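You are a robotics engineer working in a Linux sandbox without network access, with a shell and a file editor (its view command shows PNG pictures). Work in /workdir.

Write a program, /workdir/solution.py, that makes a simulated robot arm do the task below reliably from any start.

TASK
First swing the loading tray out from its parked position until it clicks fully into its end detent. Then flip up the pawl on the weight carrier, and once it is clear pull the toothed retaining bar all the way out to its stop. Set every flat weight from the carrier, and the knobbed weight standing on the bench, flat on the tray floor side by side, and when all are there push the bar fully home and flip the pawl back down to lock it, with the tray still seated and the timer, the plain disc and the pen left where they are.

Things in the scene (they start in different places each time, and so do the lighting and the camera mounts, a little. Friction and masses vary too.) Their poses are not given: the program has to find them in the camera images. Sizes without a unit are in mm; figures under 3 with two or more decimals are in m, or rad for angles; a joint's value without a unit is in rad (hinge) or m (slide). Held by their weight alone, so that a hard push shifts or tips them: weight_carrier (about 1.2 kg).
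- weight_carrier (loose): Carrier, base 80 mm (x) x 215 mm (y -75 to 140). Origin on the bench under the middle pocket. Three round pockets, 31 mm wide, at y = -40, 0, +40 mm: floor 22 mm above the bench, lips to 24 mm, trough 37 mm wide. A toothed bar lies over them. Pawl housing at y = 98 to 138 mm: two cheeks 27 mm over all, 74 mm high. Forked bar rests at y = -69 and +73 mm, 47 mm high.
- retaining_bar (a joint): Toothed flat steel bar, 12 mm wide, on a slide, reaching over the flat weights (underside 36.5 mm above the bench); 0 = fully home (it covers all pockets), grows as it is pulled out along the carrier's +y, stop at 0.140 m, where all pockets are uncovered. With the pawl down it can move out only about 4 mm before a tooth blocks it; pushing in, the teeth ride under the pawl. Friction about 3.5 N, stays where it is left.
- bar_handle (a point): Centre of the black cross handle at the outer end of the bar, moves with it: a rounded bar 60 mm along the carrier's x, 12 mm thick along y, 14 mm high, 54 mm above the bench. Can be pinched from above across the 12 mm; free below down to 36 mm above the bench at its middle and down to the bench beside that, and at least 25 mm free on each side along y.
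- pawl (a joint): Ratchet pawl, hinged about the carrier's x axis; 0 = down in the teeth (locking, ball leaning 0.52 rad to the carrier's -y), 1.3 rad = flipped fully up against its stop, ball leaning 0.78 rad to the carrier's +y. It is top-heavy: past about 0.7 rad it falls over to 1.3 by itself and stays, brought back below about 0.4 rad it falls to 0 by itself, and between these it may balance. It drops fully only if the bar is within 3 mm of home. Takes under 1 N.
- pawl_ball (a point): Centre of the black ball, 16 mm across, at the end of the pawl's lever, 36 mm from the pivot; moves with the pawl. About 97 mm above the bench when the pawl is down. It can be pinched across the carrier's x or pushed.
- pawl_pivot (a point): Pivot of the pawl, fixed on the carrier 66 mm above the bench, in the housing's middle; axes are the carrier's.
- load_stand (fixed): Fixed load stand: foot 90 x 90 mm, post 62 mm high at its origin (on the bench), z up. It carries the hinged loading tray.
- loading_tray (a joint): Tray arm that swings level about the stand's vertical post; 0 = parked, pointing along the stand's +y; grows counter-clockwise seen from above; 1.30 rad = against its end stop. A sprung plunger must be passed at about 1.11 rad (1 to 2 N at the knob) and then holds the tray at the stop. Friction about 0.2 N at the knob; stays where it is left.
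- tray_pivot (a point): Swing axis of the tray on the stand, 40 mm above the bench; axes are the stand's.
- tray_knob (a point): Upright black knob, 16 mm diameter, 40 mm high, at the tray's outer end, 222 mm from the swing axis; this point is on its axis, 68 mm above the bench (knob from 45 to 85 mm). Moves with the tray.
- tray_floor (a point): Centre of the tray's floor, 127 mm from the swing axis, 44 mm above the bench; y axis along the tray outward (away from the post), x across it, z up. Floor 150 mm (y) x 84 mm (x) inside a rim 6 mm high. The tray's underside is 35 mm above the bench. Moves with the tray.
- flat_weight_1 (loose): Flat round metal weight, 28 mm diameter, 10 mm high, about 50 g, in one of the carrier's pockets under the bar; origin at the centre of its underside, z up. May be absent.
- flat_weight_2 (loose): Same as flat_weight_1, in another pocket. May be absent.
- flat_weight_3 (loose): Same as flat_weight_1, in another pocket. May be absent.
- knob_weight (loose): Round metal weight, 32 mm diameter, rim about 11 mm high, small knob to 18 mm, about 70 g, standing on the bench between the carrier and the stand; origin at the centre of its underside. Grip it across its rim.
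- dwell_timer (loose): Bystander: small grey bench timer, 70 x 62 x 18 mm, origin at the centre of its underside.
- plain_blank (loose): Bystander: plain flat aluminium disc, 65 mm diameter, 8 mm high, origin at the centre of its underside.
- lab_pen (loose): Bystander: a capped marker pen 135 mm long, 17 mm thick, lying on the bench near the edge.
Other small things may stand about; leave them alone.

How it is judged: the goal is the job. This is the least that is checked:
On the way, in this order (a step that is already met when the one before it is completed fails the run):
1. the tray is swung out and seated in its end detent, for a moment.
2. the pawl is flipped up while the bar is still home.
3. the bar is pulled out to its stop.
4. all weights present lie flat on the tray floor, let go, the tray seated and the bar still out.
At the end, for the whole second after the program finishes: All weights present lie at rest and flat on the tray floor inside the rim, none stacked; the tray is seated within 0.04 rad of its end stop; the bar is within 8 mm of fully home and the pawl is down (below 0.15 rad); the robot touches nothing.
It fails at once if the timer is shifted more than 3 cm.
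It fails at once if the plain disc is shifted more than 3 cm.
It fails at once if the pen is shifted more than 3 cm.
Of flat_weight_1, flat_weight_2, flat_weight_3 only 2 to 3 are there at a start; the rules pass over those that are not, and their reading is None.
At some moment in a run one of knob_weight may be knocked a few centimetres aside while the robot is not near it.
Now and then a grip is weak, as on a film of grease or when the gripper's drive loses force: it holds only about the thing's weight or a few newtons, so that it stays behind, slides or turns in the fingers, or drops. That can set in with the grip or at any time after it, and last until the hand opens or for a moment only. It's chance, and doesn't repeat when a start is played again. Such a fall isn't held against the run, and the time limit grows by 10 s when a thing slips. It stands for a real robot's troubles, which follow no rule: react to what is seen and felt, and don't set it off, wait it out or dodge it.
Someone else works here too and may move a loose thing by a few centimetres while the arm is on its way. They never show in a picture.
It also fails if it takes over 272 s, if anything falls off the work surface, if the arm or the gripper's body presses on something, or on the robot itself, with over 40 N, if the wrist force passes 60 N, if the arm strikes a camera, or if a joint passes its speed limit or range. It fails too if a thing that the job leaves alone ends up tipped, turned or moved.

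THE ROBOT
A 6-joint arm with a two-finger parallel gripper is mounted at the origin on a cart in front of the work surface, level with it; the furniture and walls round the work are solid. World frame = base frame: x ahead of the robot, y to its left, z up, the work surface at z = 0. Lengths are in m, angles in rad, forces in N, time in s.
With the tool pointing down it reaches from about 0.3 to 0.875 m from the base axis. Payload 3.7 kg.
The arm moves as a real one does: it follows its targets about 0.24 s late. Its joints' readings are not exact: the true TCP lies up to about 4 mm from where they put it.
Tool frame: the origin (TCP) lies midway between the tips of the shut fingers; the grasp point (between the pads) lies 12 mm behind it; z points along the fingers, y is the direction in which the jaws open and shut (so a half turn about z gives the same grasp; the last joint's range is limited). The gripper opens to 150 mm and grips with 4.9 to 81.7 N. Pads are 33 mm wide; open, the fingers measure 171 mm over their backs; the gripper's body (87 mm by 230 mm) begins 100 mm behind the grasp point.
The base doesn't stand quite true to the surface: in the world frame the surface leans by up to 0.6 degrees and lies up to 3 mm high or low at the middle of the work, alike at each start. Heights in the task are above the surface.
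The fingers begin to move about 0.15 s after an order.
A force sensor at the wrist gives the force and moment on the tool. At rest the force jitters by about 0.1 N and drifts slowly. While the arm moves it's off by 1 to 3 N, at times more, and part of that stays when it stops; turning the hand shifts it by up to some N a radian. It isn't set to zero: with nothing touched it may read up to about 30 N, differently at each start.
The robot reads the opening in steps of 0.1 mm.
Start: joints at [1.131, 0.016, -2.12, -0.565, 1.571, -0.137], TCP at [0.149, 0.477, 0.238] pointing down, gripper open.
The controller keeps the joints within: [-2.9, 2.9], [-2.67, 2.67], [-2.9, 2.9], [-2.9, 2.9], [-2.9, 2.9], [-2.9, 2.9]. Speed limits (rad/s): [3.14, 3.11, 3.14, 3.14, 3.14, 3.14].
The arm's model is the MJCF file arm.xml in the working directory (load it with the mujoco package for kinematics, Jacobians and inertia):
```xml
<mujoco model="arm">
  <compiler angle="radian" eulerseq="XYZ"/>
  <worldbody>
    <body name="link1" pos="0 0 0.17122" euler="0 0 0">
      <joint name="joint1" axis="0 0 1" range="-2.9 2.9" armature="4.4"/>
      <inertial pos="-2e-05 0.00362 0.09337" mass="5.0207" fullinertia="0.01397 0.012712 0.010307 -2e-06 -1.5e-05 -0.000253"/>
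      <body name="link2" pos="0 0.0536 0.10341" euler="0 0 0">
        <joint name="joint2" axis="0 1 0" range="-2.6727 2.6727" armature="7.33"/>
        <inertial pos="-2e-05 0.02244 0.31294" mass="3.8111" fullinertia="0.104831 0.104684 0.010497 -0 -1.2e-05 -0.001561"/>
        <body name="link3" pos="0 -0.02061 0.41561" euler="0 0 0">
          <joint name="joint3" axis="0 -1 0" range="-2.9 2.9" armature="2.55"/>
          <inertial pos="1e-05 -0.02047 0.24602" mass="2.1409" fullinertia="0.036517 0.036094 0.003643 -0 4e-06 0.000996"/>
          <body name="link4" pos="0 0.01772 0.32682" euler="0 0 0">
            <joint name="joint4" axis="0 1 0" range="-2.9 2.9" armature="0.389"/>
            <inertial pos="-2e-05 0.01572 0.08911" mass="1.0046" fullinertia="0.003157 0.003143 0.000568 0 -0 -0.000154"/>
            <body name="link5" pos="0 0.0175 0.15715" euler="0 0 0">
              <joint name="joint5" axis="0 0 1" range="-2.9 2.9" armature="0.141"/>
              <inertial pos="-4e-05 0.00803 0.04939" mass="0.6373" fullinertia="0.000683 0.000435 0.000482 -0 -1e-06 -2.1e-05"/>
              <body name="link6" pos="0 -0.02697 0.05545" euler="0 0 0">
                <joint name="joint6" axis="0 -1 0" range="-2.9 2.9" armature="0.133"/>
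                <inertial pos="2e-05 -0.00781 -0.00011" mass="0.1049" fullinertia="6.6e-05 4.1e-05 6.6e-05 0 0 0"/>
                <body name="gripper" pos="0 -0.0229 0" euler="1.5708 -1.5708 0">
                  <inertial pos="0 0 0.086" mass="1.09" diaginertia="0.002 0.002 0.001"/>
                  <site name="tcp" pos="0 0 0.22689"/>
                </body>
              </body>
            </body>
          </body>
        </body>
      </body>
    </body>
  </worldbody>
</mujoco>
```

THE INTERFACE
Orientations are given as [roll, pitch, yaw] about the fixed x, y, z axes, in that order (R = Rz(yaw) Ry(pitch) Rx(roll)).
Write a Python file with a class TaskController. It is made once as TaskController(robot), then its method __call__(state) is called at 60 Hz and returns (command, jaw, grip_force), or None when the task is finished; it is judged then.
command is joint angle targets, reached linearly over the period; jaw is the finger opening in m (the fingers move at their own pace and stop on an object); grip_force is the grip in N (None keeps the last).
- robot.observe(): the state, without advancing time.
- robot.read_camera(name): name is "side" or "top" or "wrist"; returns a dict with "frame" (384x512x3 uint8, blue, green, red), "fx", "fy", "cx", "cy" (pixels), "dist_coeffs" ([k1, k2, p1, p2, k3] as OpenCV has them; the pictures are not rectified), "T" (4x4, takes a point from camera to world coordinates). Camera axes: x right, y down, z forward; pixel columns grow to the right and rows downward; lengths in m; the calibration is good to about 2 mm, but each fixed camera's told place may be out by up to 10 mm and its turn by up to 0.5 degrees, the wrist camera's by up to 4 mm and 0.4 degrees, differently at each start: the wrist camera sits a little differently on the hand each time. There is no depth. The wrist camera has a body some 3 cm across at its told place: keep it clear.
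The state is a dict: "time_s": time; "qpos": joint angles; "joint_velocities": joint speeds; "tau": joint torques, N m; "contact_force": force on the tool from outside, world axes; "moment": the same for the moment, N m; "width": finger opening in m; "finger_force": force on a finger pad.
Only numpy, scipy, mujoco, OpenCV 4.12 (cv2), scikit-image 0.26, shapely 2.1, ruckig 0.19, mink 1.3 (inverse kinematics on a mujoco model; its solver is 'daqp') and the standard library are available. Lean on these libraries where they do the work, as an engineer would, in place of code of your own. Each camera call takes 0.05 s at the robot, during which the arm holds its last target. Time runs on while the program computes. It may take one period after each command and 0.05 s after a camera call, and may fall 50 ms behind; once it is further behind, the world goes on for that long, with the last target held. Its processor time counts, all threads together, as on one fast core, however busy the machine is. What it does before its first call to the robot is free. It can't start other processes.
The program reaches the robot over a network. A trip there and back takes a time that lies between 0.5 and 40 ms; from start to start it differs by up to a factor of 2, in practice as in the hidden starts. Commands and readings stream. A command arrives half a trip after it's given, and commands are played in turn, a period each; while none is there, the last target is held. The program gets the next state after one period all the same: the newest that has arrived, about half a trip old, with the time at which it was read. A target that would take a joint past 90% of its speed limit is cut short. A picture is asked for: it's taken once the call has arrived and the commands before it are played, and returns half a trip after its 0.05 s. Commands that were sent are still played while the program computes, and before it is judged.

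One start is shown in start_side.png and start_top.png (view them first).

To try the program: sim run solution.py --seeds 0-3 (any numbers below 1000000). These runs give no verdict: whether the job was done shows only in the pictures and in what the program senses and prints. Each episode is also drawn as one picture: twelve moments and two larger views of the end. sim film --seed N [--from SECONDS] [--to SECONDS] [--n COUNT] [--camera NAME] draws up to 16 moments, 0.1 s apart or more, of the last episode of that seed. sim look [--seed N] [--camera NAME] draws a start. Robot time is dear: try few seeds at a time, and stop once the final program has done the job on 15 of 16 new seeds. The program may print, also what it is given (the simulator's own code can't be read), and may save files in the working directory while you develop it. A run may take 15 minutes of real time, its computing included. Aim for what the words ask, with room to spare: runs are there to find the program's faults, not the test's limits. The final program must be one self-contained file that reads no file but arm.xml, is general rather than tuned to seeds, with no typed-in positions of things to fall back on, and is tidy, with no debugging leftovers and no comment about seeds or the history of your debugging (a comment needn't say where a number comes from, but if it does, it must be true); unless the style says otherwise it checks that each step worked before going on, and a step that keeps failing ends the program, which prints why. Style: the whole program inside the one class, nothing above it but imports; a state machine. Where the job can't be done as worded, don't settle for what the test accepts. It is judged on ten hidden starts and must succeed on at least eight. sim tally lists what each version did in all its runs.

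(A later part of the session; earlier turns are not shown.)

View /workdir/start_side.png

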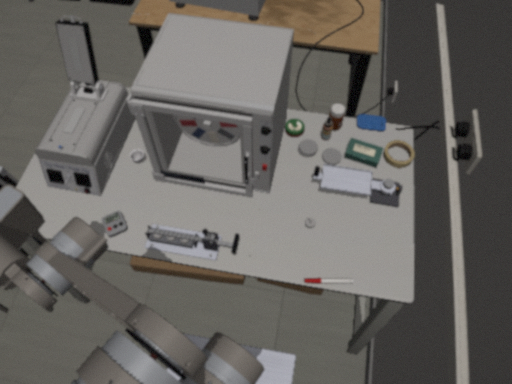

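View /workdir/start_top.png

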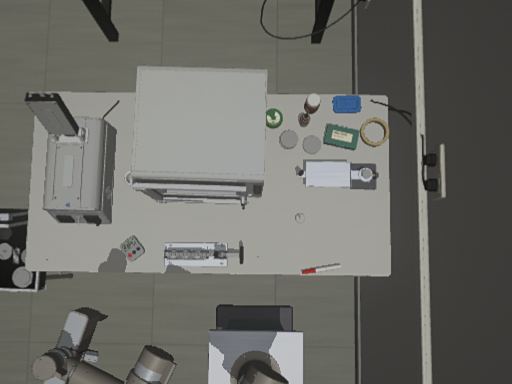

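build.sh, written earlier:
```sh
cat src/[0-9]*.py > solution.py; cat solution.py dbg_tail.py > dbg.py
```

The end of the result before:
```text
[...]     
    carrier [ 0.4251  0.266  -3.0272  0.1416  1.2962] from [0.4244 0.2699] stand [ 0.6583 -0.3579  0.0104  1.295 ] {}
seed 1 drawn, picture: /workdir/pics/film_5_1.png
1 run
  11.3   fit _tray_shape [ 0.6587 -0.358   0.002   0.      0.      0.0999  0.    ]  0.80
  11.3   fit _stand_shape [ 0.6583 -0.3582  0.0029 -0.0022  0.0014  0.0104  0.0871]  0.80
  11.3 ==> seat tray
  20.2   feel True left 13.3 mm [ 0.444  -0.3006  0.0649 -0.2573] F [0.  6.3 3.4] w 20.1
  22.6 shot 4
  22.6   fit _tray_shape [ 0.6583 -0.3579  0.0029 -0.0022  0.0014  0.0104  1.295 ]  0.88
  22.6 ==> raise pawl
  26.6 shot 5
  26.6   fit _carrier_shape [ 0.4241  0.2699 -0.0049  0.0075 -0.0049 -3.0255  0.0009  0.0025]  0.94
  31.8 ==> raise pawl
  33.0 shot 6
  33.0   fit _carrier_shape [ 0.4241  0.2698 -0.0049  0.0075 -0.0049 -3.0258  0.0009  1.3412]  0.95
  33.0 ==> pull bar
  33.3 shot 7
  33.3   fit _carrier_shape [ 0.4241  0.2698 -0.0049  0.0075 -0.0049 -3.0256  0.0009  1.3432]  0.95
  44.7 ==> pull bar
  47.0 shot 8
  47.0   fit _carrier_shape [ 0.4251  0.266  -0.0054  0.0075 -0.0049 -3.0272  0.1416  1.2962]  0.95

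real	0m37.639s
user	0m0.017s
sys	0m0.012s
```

```bash
cd /workdir; python3 lg.py 12491 36 45 15; sed -i 's/def _fit(s,views,shape,\*a):/def _fit(s,views,shape,*a,**k):/; s/r=super()._fit(views,shape,\*a)/r=super()._fit(views,shape,*a,**k)/; s/%s %.2f\/%.2f/%s %.2f/; s/,w.get(.share.,0)//' dbg_tail.py; sh build.sh
python3 - <<'E'
from off import *
sh,log,top=load('12491');v=use(sh[8]);t.carrier=t._fit_carrier(v);t._count_pockets(v);print(t.in_pockets)
t0=time.time();print(t._loose_weights(v,t.carrier[:3]),time.time()-t0)
print(t._free_spot(.014));t0=time.time();print(t._grasp_yaw({'pose':np.r_[.55,-.16,0,0,0,0]},.046),time.time()-t0)
E
```

```text
36.02 pull bar cmd 446.5 80.1 43.0 0.12 act 446.8 80.1 43.7 F 0.0 0.0 -0.3 w 26.0 ff 0.0
36.27 pull bar cmd 446.5 80.1 43.0 0.12 act 446.6 80.5 43.3 F -1.0 2.5 1.8 w 11.7 ff 70.1
36.52 pull bar cmd 446.5 80.1 42.8 0.12 act 446.6 80.4 43.2 F -2.1 3.4 4.3 w 11.7 ff 70.1
36.77 pull bar cmd 446.5 80.1 42.6 0.12 act 446.8 80.3 43.2 F -3.2 3.1 7.9 w 11.7 ff 70.2
37.02 pull bar cmd 446.5 80.1 42.5 0.12 act 446.9 80.3 43.1 F -4.2 2.8 9.7 w 11.7 ff 70.3
37.27 pull bar cmd 446.7 77.7 42.6 0.12 act 446.9 80.3 43.1 F -4.2 3.2 9.9 w 11.7 ff 70.3
37.52 pull bar cmd 447.6 69.9 42.6 0.12 act 447.3 77.5 43.1 F -2.8 3.8 9.4 w 11.7 ff 70.3
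37.77 pull bar cmd 448.7 61.2 42.7 0.12 act 448.2 70.3 43.1 F -3.7 3.8 10.9 w 11.7 ff 70.3
38.02 pull bar cmd 449.7 52.5 42.8 0.12 act 449.2 61.9 43.0 F -4.3 3.9 12.2 w 11.7 ff 70.3
38.27 pull bar cmd 450.7 43.9 43.0 0.12 act 450.2 53.2 43.0 F -3.4 3.9 11.6 w 11.7 ff 70.5
38.52 pull bar cmd 451.7 35.2 43.1 0.12 act 451.1 44.6 43.0 F -2.6 4.1 10.7 w 11.7 ff 70.4
38.77 pull bar cmd 452.7 26.5 43.2 0.12 act 451.9 35.9 43.1 F -1.3 4.2 9.7 w 11.7 ff 70.3
39.02 pull bar cmd 453.7 17.8 43.2 0.12 act 452.9 27.2 43.1 F -1.6 4.6 8.5 w 11.7 ff 70.3
39.27 pull bar cmd 454.7 9.1 43.1 0.12 act 453.8 18.5 43.1 F -1.5 4.2 7.7 w 11.7 ff 70.3
39.52 pull bar cmd 455.7 0.4 43.1 0.12 act 454.8 9.8 43.2 F -1.3 4.0 6.5 w 11.7 ff 70.3
39.77 pull bar cmd 456.8 -8.3 42.9 0.12 act 455.7 1.1 43.4 F -1.1 4.3 6.0 w 11.7 ff 70.3
40.02 pull bar cmd 457.8 -17.0 42.8 0.12 act 456.7 -7.6 43.2 F -1.6 3.8 5.2 w 11.7 ff 70.3
40.27 pull bar cmd 458.8 -25.7 42.6 0.12 act 457.7 -16.2 43.1 F -1.2 4.4 6.2 w 11.7 ff 70.3
40.52 pull bar cmd 459.8 -34.4 42.5 0.12 act 458.7 -24.9 42.9 F -1.7 4.1 5.8 w 11.7 ff 70.4
40.77 pull bar cmd 460.8 -43.1 42.4 0.12 act 459.7 -33.5 42.7 F -1.5 4.5 6.2 w 11.7 ff 70.5
41.02 pull bar cmd 461.8 -51.1 42.2 0.12 act 460.6 -42.2 42.6 F -1.8 4.3 6.2 w 11.7 ff 70.6
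41.27 pull bar cmd 462.1 -54.1 42.1 0.12 act 461.5 -49.6 42.4 F -1.7 3.7 6.3 w 11.7 ff 70.7
41.52 pull bar cmd 462.1 -54.1 41.9 0.12 act 461.8 -52.7 42.3 F -1.9 3.3 6.8 w 11.7 ff 70.8
41.77 pull bar cmd 462.2 -54.8 41.7 0.12 act 461.9 -53.3 42.1 F -1.8 3.5 6.9 w 11.7 ff 70.9
42.02 pull bar cmd 462.4 -56.5 41.6 0.12 act 462.0 -54.1 41.9 F -2.0 3.6 7.1 w 11.7 ff 71.0
42.27 pull bar cmd 462.6 -58.3 41.5 0.12 act 462.2 -55.7 41.8 F -2.0 3.5 7.4 w 11.7 ff 71.1
42.52 pull bar cmd 462.8 -60.0 41.4 0.12 act 462.4 -57.4 41.7 F -1.9 3.5 7.3 w 11.7 ff 71.2
42.77 pull bar cmd 463.0 -61.7 41.3 0.12 act 462.7 -59.0 41.6 F -1.8 4.3 6.9 w 11.7 ff 71.2
43.02 pull bar cmd 463.0 -62.1 41.1 0.12 act 463.1 -60.5 41.6 F -1.2 4.1 7.2 w 11.7 ff 71.2
43.27 pull bar cmd 463.1 -60.7 42.4 0.12 act 463.1 -60.8 41.5 F -0.7 3.2 7.7 w 11.7 ff 71.3
43.52 pull bar cmd 463.1 -60.7 43.4 0.12 act 462.9 -60.7 41.9 F -0.4 3.2 6.7 w 11.7 ff 70.9
43.77 pull bar cmd 463.1 -60.7 44.4 0.12 act 462.7 -60.6 42.7 F -0.1 3.7 4.8 w 11.7 ff 70.3
44.02 pull bar cmd 463.1 -60.7 44.7 0.12 act 462.6 -61.0 43.7 F -0.3 3.3 2.0 w 11.9 ff 30.5
44.27 pull bar cmd 463.1 -60.7 45.8 0.12 act 462.8 -61.2 44.3 F -0.2 -0.0 -0.3 w 21.9 ff 0.0
44.52 pull bar cmd 463.1 -60.7 58.1 0.12 act 462.4 -60.6 47.2 F 0.1 0.2 -0.6 w 22.0 ff 0.0
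44.77 pull bar cmd 463.1 -60.7 60.7 0.12 act 463.6 -60.8 57.2 F 0.2 0.1 -0.5 w 22.0 ff 0.0
[{'kind': 'flat', 'pose': array([0.4298, 0.2275, 0.0166, 0.    , 0.    , 0.    ]), 'score': np.float64(0.9482181187794626), 'pocket': 0.04}, {'kind': 'flat', 'pose': array([0.4207, 0.3072, 0.0166, 0.    , 0.    , 0.    ]), 'score': np.float64(0.9404941383841313), 'pocket': -0.04}]
[{'kind': 'flat', 'pose': array([0.4286, 0.2305, 0.0033, 0.    , 0.    , 0.    ]), 'score': np.float64(0.9533112158003499), 'uneven': True}, {'kind': 'flat', 'pose': array([0.4192, 0.3129, 0.0033, 0.    , 0.    , 0.    ]), 'score': np.float64(0.952397892900538), 'uneven': True}] 0.27896952629089355
[ 0.5727 -0.3148  0.0469  1.3054]
0.4000000000000017 0.005654335021972656
```

```bash
cd /workdir; time sim run dbg.py --seeds 1-2; for f in $(ls -t d/*.txt|head -2); do echo $f; grep -v shot $f; done
```

```text
seed 1: ran (125.53 s, 10.13 s of it while the program computed)
  peaks (forces smoothed over 0.04 s; joint_speed as a share of its limit): {'wrist_N': 15.88, 'joint_speed': 0.68}; upsets: ['knob_weight knocked at 38.6 s']
  printed:
    log 12491
    The weight slipped out of the hand.
    Finished: 3 weights on the tray, bar home, pawl down.
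    carrier [ 0.4262  0.2686 -3.0304  0.001   0.0031] from [0.4244 0.2699] stand [ 0.6577 -0.3571  0.0103  1.2965] {'the pockets are not empty': 2, 'not all weights are on the tray': 3}
seed 2: ran (157.01 s, 12.07 s of it while the program computed)
  peaks (forces smoothed over 0.04 s; joint_speed as a share of its limit): {'wrist_N': 18.53, 'joint_speed': 0.68}; upsets: ['knob_weight was moved 19 mm at 10.2 s', 'knob_weight knocked at 45.7 s']
  printed:
    log 11676
    The grip on the handle is slipping.
    Finished: 4 weights on the tray, bar home, pawl down.
    carrier [ 0.4153  0.2384 -3.1174  0.0007 -0.0078] from [0.4153 0.2371] stand [ 0.6709 -0.3463 -0.0435  1.2953] {'the bar is not out': 2, 'the pockets are not empty': 3, 'not all weights are on the tray': 4}
seed 1 drawn, picture: /workdir/pics/film_7_1.png
seed 2 drawn, picture: /workdir/pics/film_7_2.png
2 run
d/11676.txt
   0.0 rough (array([ 0.425 ,  0.245 ,  0.    ,  0.    ,  0.    , -3.1416]), 0.8642453551292419)
   0.0 rough (array([ 0.6765, -0.3423,  0.    ,  0.    ,  0.    ,  0.0698]), 0.861640453338623)
   0.0 ==> calibrate
   3.5   fit _carrier_shape [ 0.4162  0.234  -0.0056  0.      0.     -3.1279  0.      0.0088]  0.90
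   6.3   fit _carrier_shape [ 0.4132  0.2392 -0.0053  0.      0.     -3.1276  0.     -0.0242]  0.96
   8.2   fit _carrier_shape [ 0.4128  0.2356 -0.0045  0.      0.     -3.1283  0.0012 -0.0126]  0.93
   8.2   fit _carrier_shape [ 0.4154  0.2371 -0.0052  0.0041 -0.0016 -3.127   0.0013  0.0025] [ 0.004  -0.001   0.      0.0019 -0.004  -0.0008] 0.92
   8.2   fit _carrier_shape [ 0.4153  0.2371 -0.0053  0.0054 -0.0024 -3.1264  0.0013  0.0067] [ 0.0043 -0.001   0.      0.002  -0.0051 -0.0014] 0.92
   8.2 ==> find stand
  11.5   fit _tray_shape [ 0.6717 -0.3474  0.0006  0.      0.      0.1248  0.    ]  0.92
  11.5   fit _stand_shape [ 0.6713 -0.3476  0.001  -0.0016  0.001  -0.0435  0.1656]  0.87
  11.5 ==> seat tray
  20.1   feel True left 13.9 mm [ 0.4606 -0.278   0.063  -0.3135] F [1.  5.7 2.2] w 20.1
  22.4   fit _tray_shape [ 0.6712 -0.3472  0.001  -0.0016  0.001  -0.0435  1.2934]  0.99
  22.4 ==> raise pawl
  26.3   fit _carrier_shape [ 0.415   0.2372 -0.0053  0.0054 -0.0024 -3.1265  0.0008 -0.0064]  0.93
  31.6 ==> raise pawl
  32.8   fit _carrier_shape [ 0.415   0.2372 -0.0052  0.0054 -0.0024 -3.1271  0.0008  1.3365]  0.94
  32.8 ==> pull bar
  33.1   fit _carrier_shape [ 0.415   0.2372 -0.0052  0.0054 -0.0024 -3.1265  0.0008  1.3303]  0.94
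  43.0 ==> pull bar
  45.4   fit _carrier_shape [ 0.4141  0.2369 -0.0055  0.0054 -0.0024 -3.1209  0.1319  1.2886]  0.95
  53.0 ==> pull bar
  55.3   fit _carrier_shape [ 0.4139  0.2365 -0.0058  0.0054 -0.0024 -3.1172  0.1393  1.29  ]  0.94
  55.3   w flat [0.4152 0.1978 0.0162] 0.93 [0.4132 0.2375 0.0162] 0.89 [0.4132 0.2782 0.0162] 0.85
  55.3 ==> choose
  55.6 ==> view pockets
  57.5   fit _carrier_shape [ 0.4147  0.2365 -0.0058  0.0054 -0.0024 -3.1171  0.1393  1.3262]  0.96
  57.5   w flat [0.4158 0.1982 0.0162] 0.96 [0.4153 0.2382 0.0162] 0.93 [0.4137 0.2795 0.0162] 0.70
  57.5 ==> pick
  59.5   w flat [0.4158 0.198  0.0162] 0.94
  61.8   feel True left 13.3 mm [ 0.4158  0.198   0.0315 -1.5463] F [-1.3 -0.6  4.3] w 0.4
  64.3   feel False left 0.0 mm [ 0.4158  0.198   0.025  -1.5463] F [-0.1 -0.1 -0.1] w 42.0
  65.4 ==> place
  73.2   feel True left 4.5 mm [ 0.5882 -0.2996  0.0503  1.2499] F [0.4 0.2 1.7] w 26.3
  74.3 ==> inspect tray
  75.3   fit _tray_shape [ 0.6709 -0.3468  0.0063 -0.0016  0.001  -0.0435  1.2928]  0.94
  75.3   w flat [ 0.5882 -0.2976  0.0504] 0.86
  75.3   w knobbed [ 0.5864 -0.2988  0.0504] 0.58
  75.3 ==> choose
  76.8 ==> view pockets
  79.8   fit _carrier_shape [ 0.4151  0.2365 -0.0002  0.0054 -0.0024 -3.1171  0.1393  1.3262]  0.93
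  79.8   w flat [0.4158 0.2379 0.0218] 0.93 [0.4141 0.2786 0.0218] 0.92
  79.8 ==> pick
  81.9   w flat [0.4153 0.2378 0.0218] 0.93
  84.1   feel False left 0.0 mm [ 0.4153  0.2378  0.0253 -1.5463] F [-0.2 -0.1  0.1] w 42.0
  85.2 ==> place
  92.9   feel True left 5.2 mm [ 0.5759 -0.3351  0.0511  1.2493] F [0.1 0.1 1.8] w 26.5
  94.1 ==> inspect tray
  95.0   fit _tray_shape [ 0.6709 -0.3465  0.0063 -0.0016  0.001  -0.0435  1.2939]  0.92
  95.0   w flat [ 0.5893 -0.2984  0.0504] 0.87 [ 0.5772 -0.3346  0.0504] 0.74
  95.0   w knobbed [ 0.5863 -0.2987  0.0504] 0.60 [ 0.5744 -0.3343  0.0504] 0.53
  95.0 ==> choose
  96.5 ==> view pockets
  99.5   fit _carrier_shape [ 0.4155  0.237  -0.0002  0.0054 -0.0024 -3.117   0.1393  1.3262]  0.95
  99.5   w flat [0.4144 0.2782 0.0218] 0.91
  99.5 ==> pick
 101.5   w flat [0.4143 0.2781 0.0218] 0.93
 103.8   feel False left 0.0 mm [ 0.4143  0.2781  0.0253 -1.5462] F [-0.1  0.1 -0. ] w 42.0
 104.8 ==> place
 112.3   feel True left 5.1 mm [ 0.5251 -0.2781  0.051   1.2504] F [ 0.  -0.   1.4] w 26.5
 113.4 ==> inspect tray
 114.4   fit _tray_shape [ 0.6709 -0.3463  0.0063 -0.0016  0.001  -0.0435  1.2951]  0.93
 114.4   w flat [ 0.5257 -0.2769  0.0504] 0.87 [ 0.5891 -0.298   0.0504] 0.87 [ 0.5772 -0.3346  0.0504] 0.78
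 114.4   w knobbed [ 0.5863 -0.2987  0.0504] 0.58 [ 0.5745 -0.3343  0.0504] 0.58 [ 0.5272 -0.2786  0.0504] 0.54
 114.4 ==> choose
 115.9 ==> search
 117.6   w flat [ 0.6104 -0.1897  0.0041] 0.80 [ 0.593  -0.3177  0.0041] 0.75 [ 0.5224 -0.2936  0.0041] 0.67
 117.6   w knobbed [ 0.6095 -0.1899  0.0041] 0.82 [ 0.5941 -0.3194  0.0041] 0.82 [ 0.5216 -0.2936  0.0041] 0.80
 117.6 ==> pick
 120.1   w knobbed [ 0.6109 -0.1905  0.0041] 0.92
 122.6   feel False left 0.0 mm [ 0.6109 -0.1905  0.0076  0.4   ] F [ 0.2  0.1 -0. ] w 45.9
 123.6 ==> place
 129.0   feel True left 7.1 mm [ 0.5132 -0.3142  0.053   1.2516] F [-0.2  0.5  1.3] w 29.7
 130.1 ==> inspect tray
 131.1   fit _tray_shape [ 0.6709 -0.3463  0.0063 -0.0016  0.001  -0.0435  1.2953]  0.93
 131.1   w flat [ 0.5257 -0.2769  0.0504] 0.89 [ 0.5891 -0.298   0.0504] 0.87 [ 0.576  -0.333   0.0504] 0.77 [ 0.514  -0.3132  0.0504] 0.65
 131.1   w knobbed [ 0.5142 -0.3131  0.0504] 0.93 [ 0.5863 -0.2986  0.0504] 0.56 [ 0.5745 -0.3343  0.0504] 0.54 [ 0.5271 -0.2787  0.0504] 0.50
 131.1 ==> choose
 132.5 ==> push bar
 134.9   fit _carrier_shape [ 0.4139  0.2363 -0.0005  0.0054 -0.0024 -3.1175  0.1392  1.2857]  0.95
 146.1 ==> push bar
 148.2   fit _carrier_shape [ 0.4152  0.2363 -0.0002  0.0054 -0.0024 -3.124   0.0009  1.336 ]  0.94
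 148.2 ==> lower pawl
 148.9   fit _carrier_shape [ 0.4153  0.2364 -0.0001  0.0054 -0.0024 -3.1246  0.0009  1.3398]  0.94
 154.4 ==> lower pawl
 155.5   fit _carrier_shape [ 0.4153  0.2384  0.0001  0.0054 -0.0024 -3.1174  0.0007 -0.0078]  0.92
 155.5 ==> park
 155.7 ==> done
d/12491.txt
   0.0 rough (array([ 0.4116,  0.2894,  0.    ,  0.    ,  0.    , -3.002 ]), 0.7998091578483582)
   0.0 rough (array([ 0.6515, -0.3373,  0.    ,  0.    ,  0.    ,  0.0698]), 0.792442798614502)
   0.0 ==> calibrate
   3.4   fit _carrier_shape [ 0.4215  0.2688 -0.0046  0.      0.     -3.0193  0.      0.0186]  0.87
   6.2   fit _carrier_shape [ 0.426   0.2724 -0.0048  0.      0.     -3.0206  0.     -0.0098]  0.90
   8.1   fit _carrier_shape [ 0.4222  0.2723 -0.0046  0.      0.     -3.0209  0.0017  0.0029]  0.94
   8.1   fit _carrier_shape [ 0.4244  0.2699 -0.0046  0.0054 -0.0042 -3.0234  0.0016  0.014 ] [ 0.0029  0.002   0.     -0.0023 -0.0033  0.0029] 0.88
   8.1   fit _carrier_shape [ 0.4244  0.2699 -0.0047  0.0076 -0.005  -3.0253  0.0015  0.0193] [ 0.0031  0.0019  0.     -0.0028 -0.004   0.0048] 0.87
   8.1 ==> find stand
  11.4   fit _tray_shape [ 0.6587 -0.358   0.002   0.      0.      0.1     0.    ]  0.81
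  11.4   fit _stand_shape [ 0.6583 -0.3582  0.0029 -0.0021  0.0014  0.0103  0.0872]  0.81
  11.4 ==> seat tray
  20.3   feel True left 13.3 mm [ 0.444  -0.3006  0.0649 -0.2574] F [-0.2  6.1  3.2] w 20.1
  22.6   fit _tray_shape [ 0.6583 -0.3579  0.0029 -0.0021  0.0014  0.0103  1.2945]  0.85
  22.6 ==> raise pawl
  26.4   fit _carrier_shape [ 0.4241  0.2698 -0.0048  0.0076 -0.005  -3.0252  0.0009  0.0017]  0.94
  31.7 ==> raise pawl
  32.9   fit _carrier_shape [ 0.4241  0.2698 -0.0049  0.0076 -0.005  -3.0259  0.0009  1.3434]  0.95
  32.9 ==> pull bar
  33.2   fit _carrier_shape [ 0.4241  0.2698 -0.0049  0.0076 -0.005  -3.0255  0.0009  1.3435]  0.95
  44.6 ==> pull bar
  46.9   fit _carrier_shape [ 0.425   0.2659 -0.0054  0.0076 -0.005  -3.0271  0.142   1.2981]  0.95
  46.9   w flat [0.4297 0.2275 0.0166] 0.95 [0.4206 0.3071 0.0166] 0.94
  46.9 ==> choose
  47.2 ==> view pockets
  49.1   fit _carrier_shape [ 0.426   0.266  -0.0053  0.0076 -0.005  -3.0284  0.142   1.3493]  0.93
  49.1   w flat [0.4307 0.2277 0.0167] 0.95 [0.4213 0.3082 0.0167] 0.50
  49.1 ==> pick
  51.1   w flat [0.4301 0.2275 0.0167] 0.88
  53.5   feel True left 12.6 mm [ 0.4301  0.2275  0.0313 -1.4576] F [-1.2 -0.3  4.6] w 0.4
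  56.1   feel False left 0.0 mm [ 0.4301  0.2275  0.0248 -1.4577] F [-0.   0.   0.1] w 42.0
  57.2 ==> place
  65.2   feel True left 3.6 mm [ 0.5728 -0.3149  0.0505  1.3048] F [ 0.9 -0.7  1.1] w 26.3
  66.3 ==> inspect tray
  67.3   fit _tray_shape [ 0.6579 -0.3576  0.0074 -0.0021  0.0014  0.0103  1.2939]  0.76
  67.3   w flat [ 0.573  -0.3144  0.0515] 0.79
  67.3   w knobbed [ 0.5707 -0.3144  0.0515] 0.48
  67.3 ==> choose
  68.7 ==> view pockets
  71.8   fit _carrier_shape [ 0.4266  0.2662 -0.0006  0.0076 -0.005  -3.0278  0.142   1.3493]  0.82
  71.8   w flat [0.4221 0.3072 0.0214] 0.95
  71.8 ==> pick
  73.8   w flat [0.4218 0.307  0.0214] 0.91
  76.0   feel False left 0.0 mm [ 0.4218  0.307   0.0249 -1.457 ] F [-0.1  0.2  0.1] w 42.0
  77.0 ==> place
  85.1   feel True left 4.3 mm [ 0.5624 -0.3511  0.0514  1.3042] F [ 0.8 -0.4  1.7] w 26.3
  86.2 ==> inspect tray
  87.1   fit _tray_shape [ 0.6577 -0.3573  0.0074 -0.0021  0.0014  0.0103  1.2955]  0.74
  87.1   w flat [ 0.573  -0.3145  0.0515] 0.78 [ 0.563  -0.3514  0.0515] 0.75
  87.1   w knobbed [ 0.561  -0.3493  0.0515] 0.60 [ 0.5707 -0.3143  0.0515] 0.54
  87.1 ==> choose
  88.6 ==> search
  90.3   w flat [ 0.5027 -0.1887  0.0047] 0.65
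  90.3   w knobbed [ 0.5012 -0.1898  0.0047] 0.75
  90.3 ==> pick
  92.8   w knobbed [ 0.5021 -0.1886  0.0047] 0.88
  95.2   feel False left 0.0 mm [ 0.5021 -0.1886  0.0082  0.4   ] F [-0.2 -0.1  0.1] w 45.9
  96.3 ==> place
  98.4 ==> inspect tray
  99.3   fit _tray_shape [ 0.6577 -0.3571  0.0074 -0.0021  0.0014  0.0103  1.2965]  0.77
  99.3   w flat [ 0.563  -0.3514  0.0515] 0.77 [ 0.5731 -0.3144  0.0515] 0.72 [ 0.516  -0.2971  0.0515] 0.71
  99.3   w knobbed [ 0.5159 -0.2973  0.0515] 0.80 [ 0.5612 -0.3491  0.0515] 0.59 [ 0.5707 -0.3143  0.0515] 0.52
  99.3 ==> choose
 100.9 ==> push bar
 103.4   fit _carrier_shape [ 0.4249  0.2659 -0.0011  0.0076 -0.005  -3.0276  0.142   1.2984]  0.94
 114.7 ==> push bar
 116.7   fit _carrier_shape [ 0.4263  0.2665 -0.0008  0.0076 -0.005  -3.0366  0.0011  1.356 ]  0.94
 116.7 ==> lower pawl
 117.4   fit _carrier_shape [ 0.4264  0.2664 -0.0006  0.0076 -0.005  -3.0362  0.001   1.3513]  0.95
 123.0 ==> lower pawl
 124.0   fit _carrier_shape [ 0.4262  0.2686 -0.0006  0.0076 -0.005  -3.0304  0.001   0.0031]  0.94
 124.0 ==> park
 124.2 ==> done

real	2m29.065s
user	0m0.019s
sys	0m0.021s
```

View /workdir/pics/film_7_1.png

```bash
cd /workdir; python3 lg.py 12491 95.4 98.5 6; echo; python3 lg.py 12491 119.5 123 9; echo;  python3 lg.py 11676 36 43 15; python3 - <<'E'
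from off import *
a=load('12491')[0];b=load('11676')[0]
f=lambda s,x:min(s,key=lambda v:abs(v['t']-x))
mont([draw(v) for v in (f(a,51.1),f(a,90.3),f(a,99.3),f(b,131.1),f(b,117.6),f(b,55.3))],2)
E
```

View /workdir/m.png

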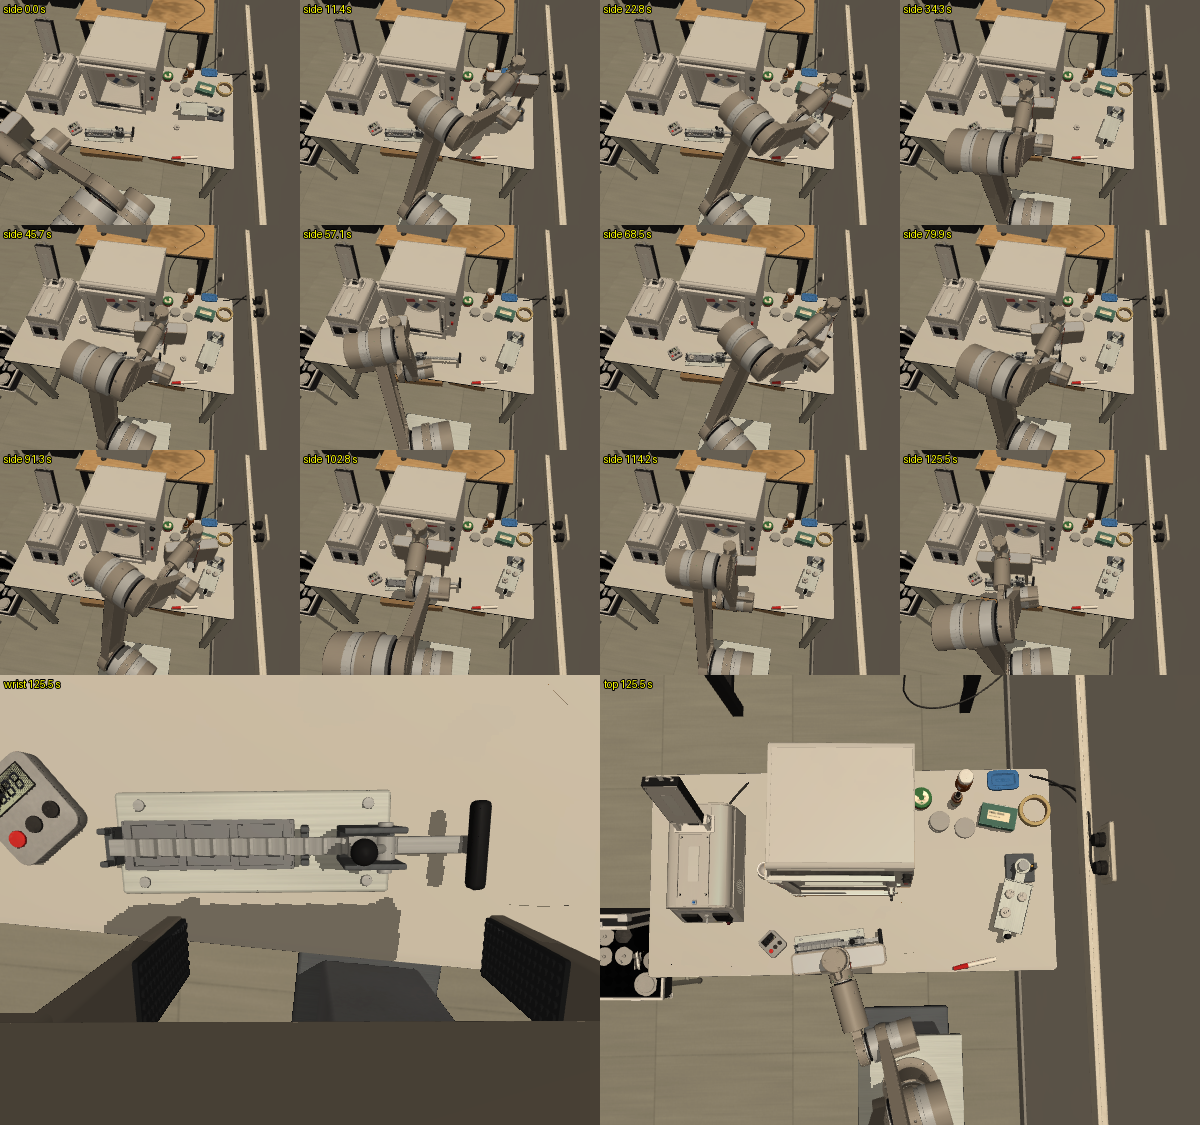

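```text
95.41 pick cmd 502.1 -188.6 8.2 0.40 act 502.1 -188.6 8.3 F -0.2 -0.1 0.3 w 45.3 ff 0.0
95.51 pick cmd 502.1 -188.6 8.2 0.40 act 502.1 -188.6 8.3 F -0.1 -0.3 0.2 w 32.3 ff 0.0
95.61 pick cmd 502.1 -188.6 8.2 0.40 act 502.1 -188.6 8.3 F -0.3 0.0 0.7 w 28.8 ff 30.0
95.71 pick cmd 502.1 -188.6 8.4 0.40 act 502.1 -188.6 8.3 F -0.3 0.0 0.9 w 28.8 ff 30.0
95.81 pick cmd 502.1 -188.6 11.0 0.40 act 502.2 -188.6 8.3 F -0.3 -0.0 1.0 w 28.8 ff 30.0
95.91 pick cmd 502.1 -188.6 16.0 0.40 act 502.0 -188.5 8.3 F 0.0 -0.4 -0.8 w 28.6 ff 30.0
96.01 pick cmd 502.1 -188.6 19.6 0.40 act 501.5 -188.2 9.9 F 0.2 -0.0 -1.4 w 28.6 ff 30.0
96.11 pick cmd 502.1 -188.6 20.2 0.40 act 501.5 -188.3 13.7 F -0.2 -0.1 -0.8 w 28.6 ff 30.0
96.21 pick cmd 502.1 -188.6 20.2 0.40 act 501.7 -188.4 17.0 F -0.4 -0.1 -1.0 w 28.6 ff 30.0
96.31 place cmd 502.1 -188.6 20.3 0.40 act 502.0 -188.5 18.8 F -0.4 -0.3 -0.8 w 28.6 ff 30.0
96.41 place cmd 502.1 -188.6 23.4 0.40 act 502.0 -188.5 19.4 F -0.6 -0.1 -0.7 w 28.6 ff 30.0
96.51 place cmd 502.1 -188.6 32.4 0.40 act 501.7 -188.4 20.2 F -0.3 -0.4 -1.2 w 28.6 ff 30.0
96.61 place cmd 502.1 -188.6 47.4 0.40 act 501.4 -188.2 23.4 F -0.6 0.0 -1.5 w 28.6 ff 30.0
96.71 place cmd 502.1 -188.6 68.0 0.40 act 501.4 -188.2 31.0 F -0.6 -0.8 -1.0 w 28.6 ff 30.0
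96.81 place cmd 502.1 -188.6 90.0 0.40 act 501.7 -188.4 43.7 F -0.7 -0.2 -2.0 w 28.6 ff 30.0
96.91 place cmd 502.1 -188.6 108.0 0.40 act 502.2 -188.6 60.9 F -0.5 -1.3 -1.1 w 27.9 ff 30.3
97.01 place cmd 502.1 -188.6 119.9 0.40 act 503.0 -189.0 80.1 F -1.2 0.3 -0.7 w 20.6 ff 28.6
97.11 place cmd 502.1 -188.6 125.9 0.40 act 503.5 -189.3 97.7 F -0.2 0.5 -0.3 w 20.6 ff 28.6
97.21 place cmd 502.1 -188.6 126.8 0.40 act 503.6 -189.4 111.4 F -0.5 0.0 -0.8 w 20.6 ff 28.6
97.31 place cmd 502.1 -189.3 126.9 0.41 act 503.4 -189.3 119.9 F -0.6 -0.5 -0.9 w 20.6 ff 28.6
97.41 place cmd 502.4 -193.4 126.9 0.44 act 502.8 -188.9 123.5 F 0.1 0.1 -0.5 w 20.6 ff 28.6
97.51 place cmd 502.8 -201.6 127.0 0.51 act 502.4 -189.3 124.6 F 0.1 0.7 -0.8 w 20.6 ff 28.6
97.61 place cmd 503.6 -213.9 127.1 0.61 act 502.4 -192.8 125.6 F -0.5 0.4 -0.6 w 20.6 ff 28.6
97.71 place cmd 504.5 -230.2 127.3 0.75 act 503.1 -199.7 126.9 F -1.0 -0.2 0.1 w 20.6 ff 28.6
97.81 place cmd 505.6 -249.2 127.5 0.91 act 503.8 -210.2 127.4 F -0.8 0.8 -1.6 w 20.6 ff 28.6
97.91 place cmd 506.6 -266.7 127.7 1.05 act 504.7 -224.2 127.7 F 1.4 0.3 -2.0 w 20.6 ff 28.6
98.01 place cmd 507.4 -280.4 127.9 1.17 act 505.8 -240.4 127.9 F 0.3 0.8 -0.6 w 20.6 ff 28.6
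98.11 place cmd 507.9 -289.9 128.0 1.25 act 506.8 -256.5 128.2 F 2.1 -0.6 -1.9 w 20.6 ff 28.6
98.21 place cmd 508.2 -295.4 128.1 1.29 act 507.6 -270.5 128.3 F 0.5 -1.1 -0.2 w 20.6 ff 28.6
98.31 place cmd 508.3 -296.9 128.1 1.31 act 508.0 -281.4 128.4 F 0.7 -0.4 -1.2 w 20.6 ff 28.6
98.41 inspect tray cmd 508.8 -297.4 128.3 1.31 act 508.3 -288.6 128.4 F 1.1 0.1 -0.4 w 20.6 ff 28.6

119.52 lower pawl cmd 442.5 117.6 85.1 0.11 act 442.7 117.7 86.4 F -0.2 -0.0 0.2 w 36.0 ff 0.0
119.67 lower pawl cmd 442.5 117.6 85.1 0.11 act 442.8 117.7 85.9 F -0.3 -0.4 0.3 w 36.0 ff 0.0
119.82 lower pawl cmd 442.5 117.6 85.1 0.11 act 442.7 117.7 85.5 F -0.2 -0.3 0.3 w 32.2 ff 0.0
119.97 lower pawl cmd 442.5 117.7 85.1 0.11 act 442.6 117.7 85.3 F -0.0 -0.4 0.3 w 24.4 ff 0.0
120.12 lower pawl cmd 442.2 120.6 85.1 0.11 act 442.6 117.7 85.2 F -0.1 -0.4 0.2 w 24.0 ff 0.0
120.27 lower pawl cmd 442.1 121.6 85.1 0.11 act 442.2 118.6 85.0 F -0.1 -0.1 0.0 w 24.0 ff 0.0
120.42 lower pawl cmd 442.0 122.4 85.8 0.11 act 441.8 120.4 84.8 F 0.1 -0.4 0.1 w 24.0 ff 0.0
120.57 lower pawl cmd 441.7 125.4 88.3 0.11 act 442.0 121.6 85.1 F -0.3 -0.7 0.1 w 24.0 ff 0.0
120.72 lower pawl cmd 441.3 129.5 90.9 0.11 act 441.7 123.5 86.4 F -0.3 -2.9 1.8 w 24.0 ff 1.2
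120.87 lower pawl cmd 440.9 133.9 92.9 0.11 act 441.8 126.8 89.3 F -0.3 -3.1 2.6 w 24.0 ff 1.5
121.02 lower pawl cmd 440.4 138.5 94.3 0.11 act 441.8 130.9 91.9 F 0.7 -3.8 3.6 w 24.0 ff 1.7
121.17 lower pawl cmd 439.9 143.3 95.1 0.11 act 440.5 135.9 93.1 F 0.3 -1.2 1.2 w 24.0 ff 0.4
121.32 lower pawl cmd 439.4 148.1 95.2 0.11 act 439.9 140.6 94.1 F 0.2 -0.8 0.5 w 24.0 ff 0.2
121.47 lower pawl cmd 438.8 152.9 94.7 0.11 act 439.5 145.3 94.8 F 0.1 -0.8 0.2 w 24.0 ff 0.1
121.62 lower pawl cmd 438.4 157.5 93.6 0.11 act 439.4 150.0 95.5 F -0.6 -0.3 -0.1 w 24.0 ff 0.0
121.77 lower pawl cmd 438.0 160.4 92.5 0.11 act 438.4 154.5 94.3 F 0.5 -0.0 0.1 w 24.0 ff 0.0
121.92 lower pawl cmd 438.0 160.8 92.3 0.11 act 438.0 158.1 93.0 F -0.1 0.1 0.1 w 24.0 ff 0.1
122.07 lower pawl cmd 438.0 160.8 92.3 0.11 act 437.9 159.8 92.5 F -0.1 -0.4 -0.0 w 24.0 ff 0.0
122.22 lower pawl cmd 438.0 160.8 92.3 0.11 act 438.0 160.4 92.4 F 0.0 -0.5 0.2 w 24.0 ff 0.0
122.37 lower pawl cmd 438.0 160.8 92.3 0.11 act 438.0 160.6 92.4 F -0.1 -0.5 0.1 w 34.6 ff 0.0
122.52 lower pawl cmd 438.0 160.8 94.7 0.11 act 438.0 160.7 92.4 F -0.1 -0.5 0.1 w 35.9 ff 0.0
122.67 lower pawl cmd 438.0 160.8 107.8 0.11 act 437.8 160.7 93.0 F 0.2 -0.3 -0.6 w 36.0 ff 0.0
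122.82 lower pawl cmd 438.0 160.8 120.6 0.11 act 437.6 160.7 100.7 F -0.0 0.1 -0.6 w 36.0 ff 0.0
122.97 lower pawl cmd 438.0 160.8 122.6 0.11 act 438.8 161.0 113.0 F 0.1 -1.1 0.7 w 36.0 ff 0.0

36.02 pull bar cmd 418.0 46.2 42.4 0.02 act 419.0 46.2 43.4 F -1.9 0.0 7.1 w 26.0 ff 3.5
36.27 pull bar cmd 418.0 46.2 42.4 0.02 act 419.0 46.2 43.4 F -2.0 -0.0 7.2 w 26.0 ff 3.5
36.52 pull bar cmd 418.0 46.2 42.4 0.02 act 419.0 46.2 43.4 F -2.0 0.0 7.1 w 26.0 ff 3.6
36.77 pull bar cmd 418.0 46.2 42.4 0.02 act 419.0 46.2 43.4 F -2.0 0.0 7.2 w 26.0 ff 3.6
37.02 pull bar cmd 418.0 46.2 42.4 0.02 act 419.1 47.2 43.4 F 1.6 4.8 -1.7 w 20.1 ff 2.6
37.27 pull bar cmd 418.0 46.2 42.2 0.02 act 419.0 45.9 43.4 F 0.8 -1.0 -0.8 w 11.7 ff 84.5
37.52 pull bar cmd 418.0 46.2 41.7 0.02 act 419.1 45.9 43.3 F -2.0 -1.3 3.8 w 11.7 ff 84.8
37.77 pull bar cmd 418.0 46.2 41.6 0.02 act 419.2 45.9 43.2 F -3.9 -1.7 8.3 w 11.7 ff 85.2
38.02 pull bar cmd 418.0 45.5 41.5 0.02 act 419.3 45.9 43.2 F -4.6 -1.8 10.3 w 11.7 ff 85.4
38.27 pull bar cmd 418.1 39.5 41.6 0.02 act 419.3 45.6 43.1 F -3.8 3.7 8.5 w 11.7 ff 84.9
38.52 pull bar cmd 418.3 30.7 41.5 0.02 act 419.4 40.0 43.1 F -3.5 4.2 8.0 w 11.7 ff 85.0
38.77 pull bar cmd 418.4 22.0 41.5 0.02 act 419.5 31.8 43.0 F -3.6 4.6 7.8 w 11.7 ff 85.2
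39.02 pull bar cmd 418.5 13.2 41.4 0.02 act 419.6 23.2 42.9 F -3.3 4.1 8.2 w 11.7 ff 85.3
39.27 pull bar cmd 418.7 4.5 41.3 0.02 act 419.7 14.5 42.8 F -3.3 4.5 7.1 w 11.7 ff 85.5
39.52 pull bar cmd 418.8 -4.3 41.3 0.02 act 419.8 5.7 42.7 F -3.0 4.2 7.3 w 11.7 ff 85.7
39.77 pull bar cmd 418.9 -13.0 41.2 0.02 act 419.9 -2.9 42.6 F -1.4 4.2 6.5 w 11.7 ff 85.8
40.02 pull bar cmd 419.0 -21.8 41.0 0.02 act 419.9 -11.6 42.5 F -0.6 4.1 6.3 w 11.7 ff 85.8
40.27 pull bar cmd 419.2 -30.5 40.9 0.02 act 420.0 -20.4 42.4 F -0.8 4.2 5.4 w 11.7 ff 86.0
40.52 pull bar cmd 419.3 -39.2 40.7 0.02 act 420.1 -29.1 42.2 F -1.3 4.2 5.2 w 11.7 ff 86.1
40.77 pull bar cmd 419.4 -48.0 40.5 0.02 act 420.2 -37.9 42.0 F -1.2 4.3 5.3 w 11.7 ff 86.3
41.02 pull bar cmd 419.6 -56.7 40.3 0.02 act 420.3 -46.6 41.7 F -1.1 4.3 5.3 w 11.7 ff 86.4
41.27 pull bar cmd 419.7 -65.5 40.1 0.02 act 420.4 -55.3 41.5 F -1.0 3.7 5.3 w 11.7 ff 86.6
41.52 pull bar cmd 419.8 -74.2 40.0 0.02 act 420.5 -64.0 41.2 F -0.9 3.6 4.4 w 11.7 ff 86.7
41.77 pull bar cmd 420.0 -83.0 40.1 0.02 act 420.6 -72.7 41.1 F -1.2 4.2 3.5 w 11.7 ff 86.7
42.02 pull bar cmd 420.1 -88.5 40.1 0.02 act 420.7 -81.1 41.1 F -0.9 4.0 3.4 w 11.7 ff 86.6
42.27 pull bar cmd 420.7 -85.6 41.1 0.02 act 420.6 -86.4 41.0 F 1.3 2.9 -1.5 w 11.9 ff 41.6
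42.52 pull bar cmd 420.7 -85.6 41.1 0.02 act 421.3 -88.3 41.6 F 1.8 -3.7 0.1 w 21.3 ff 5.7
42.77 pull bar cmd 420.7 -85.6 49.6 0.02 act 421.1 -87.6 42.3 F 2.5 -3.0 -0.6 w 21.9 ff 4.1
```

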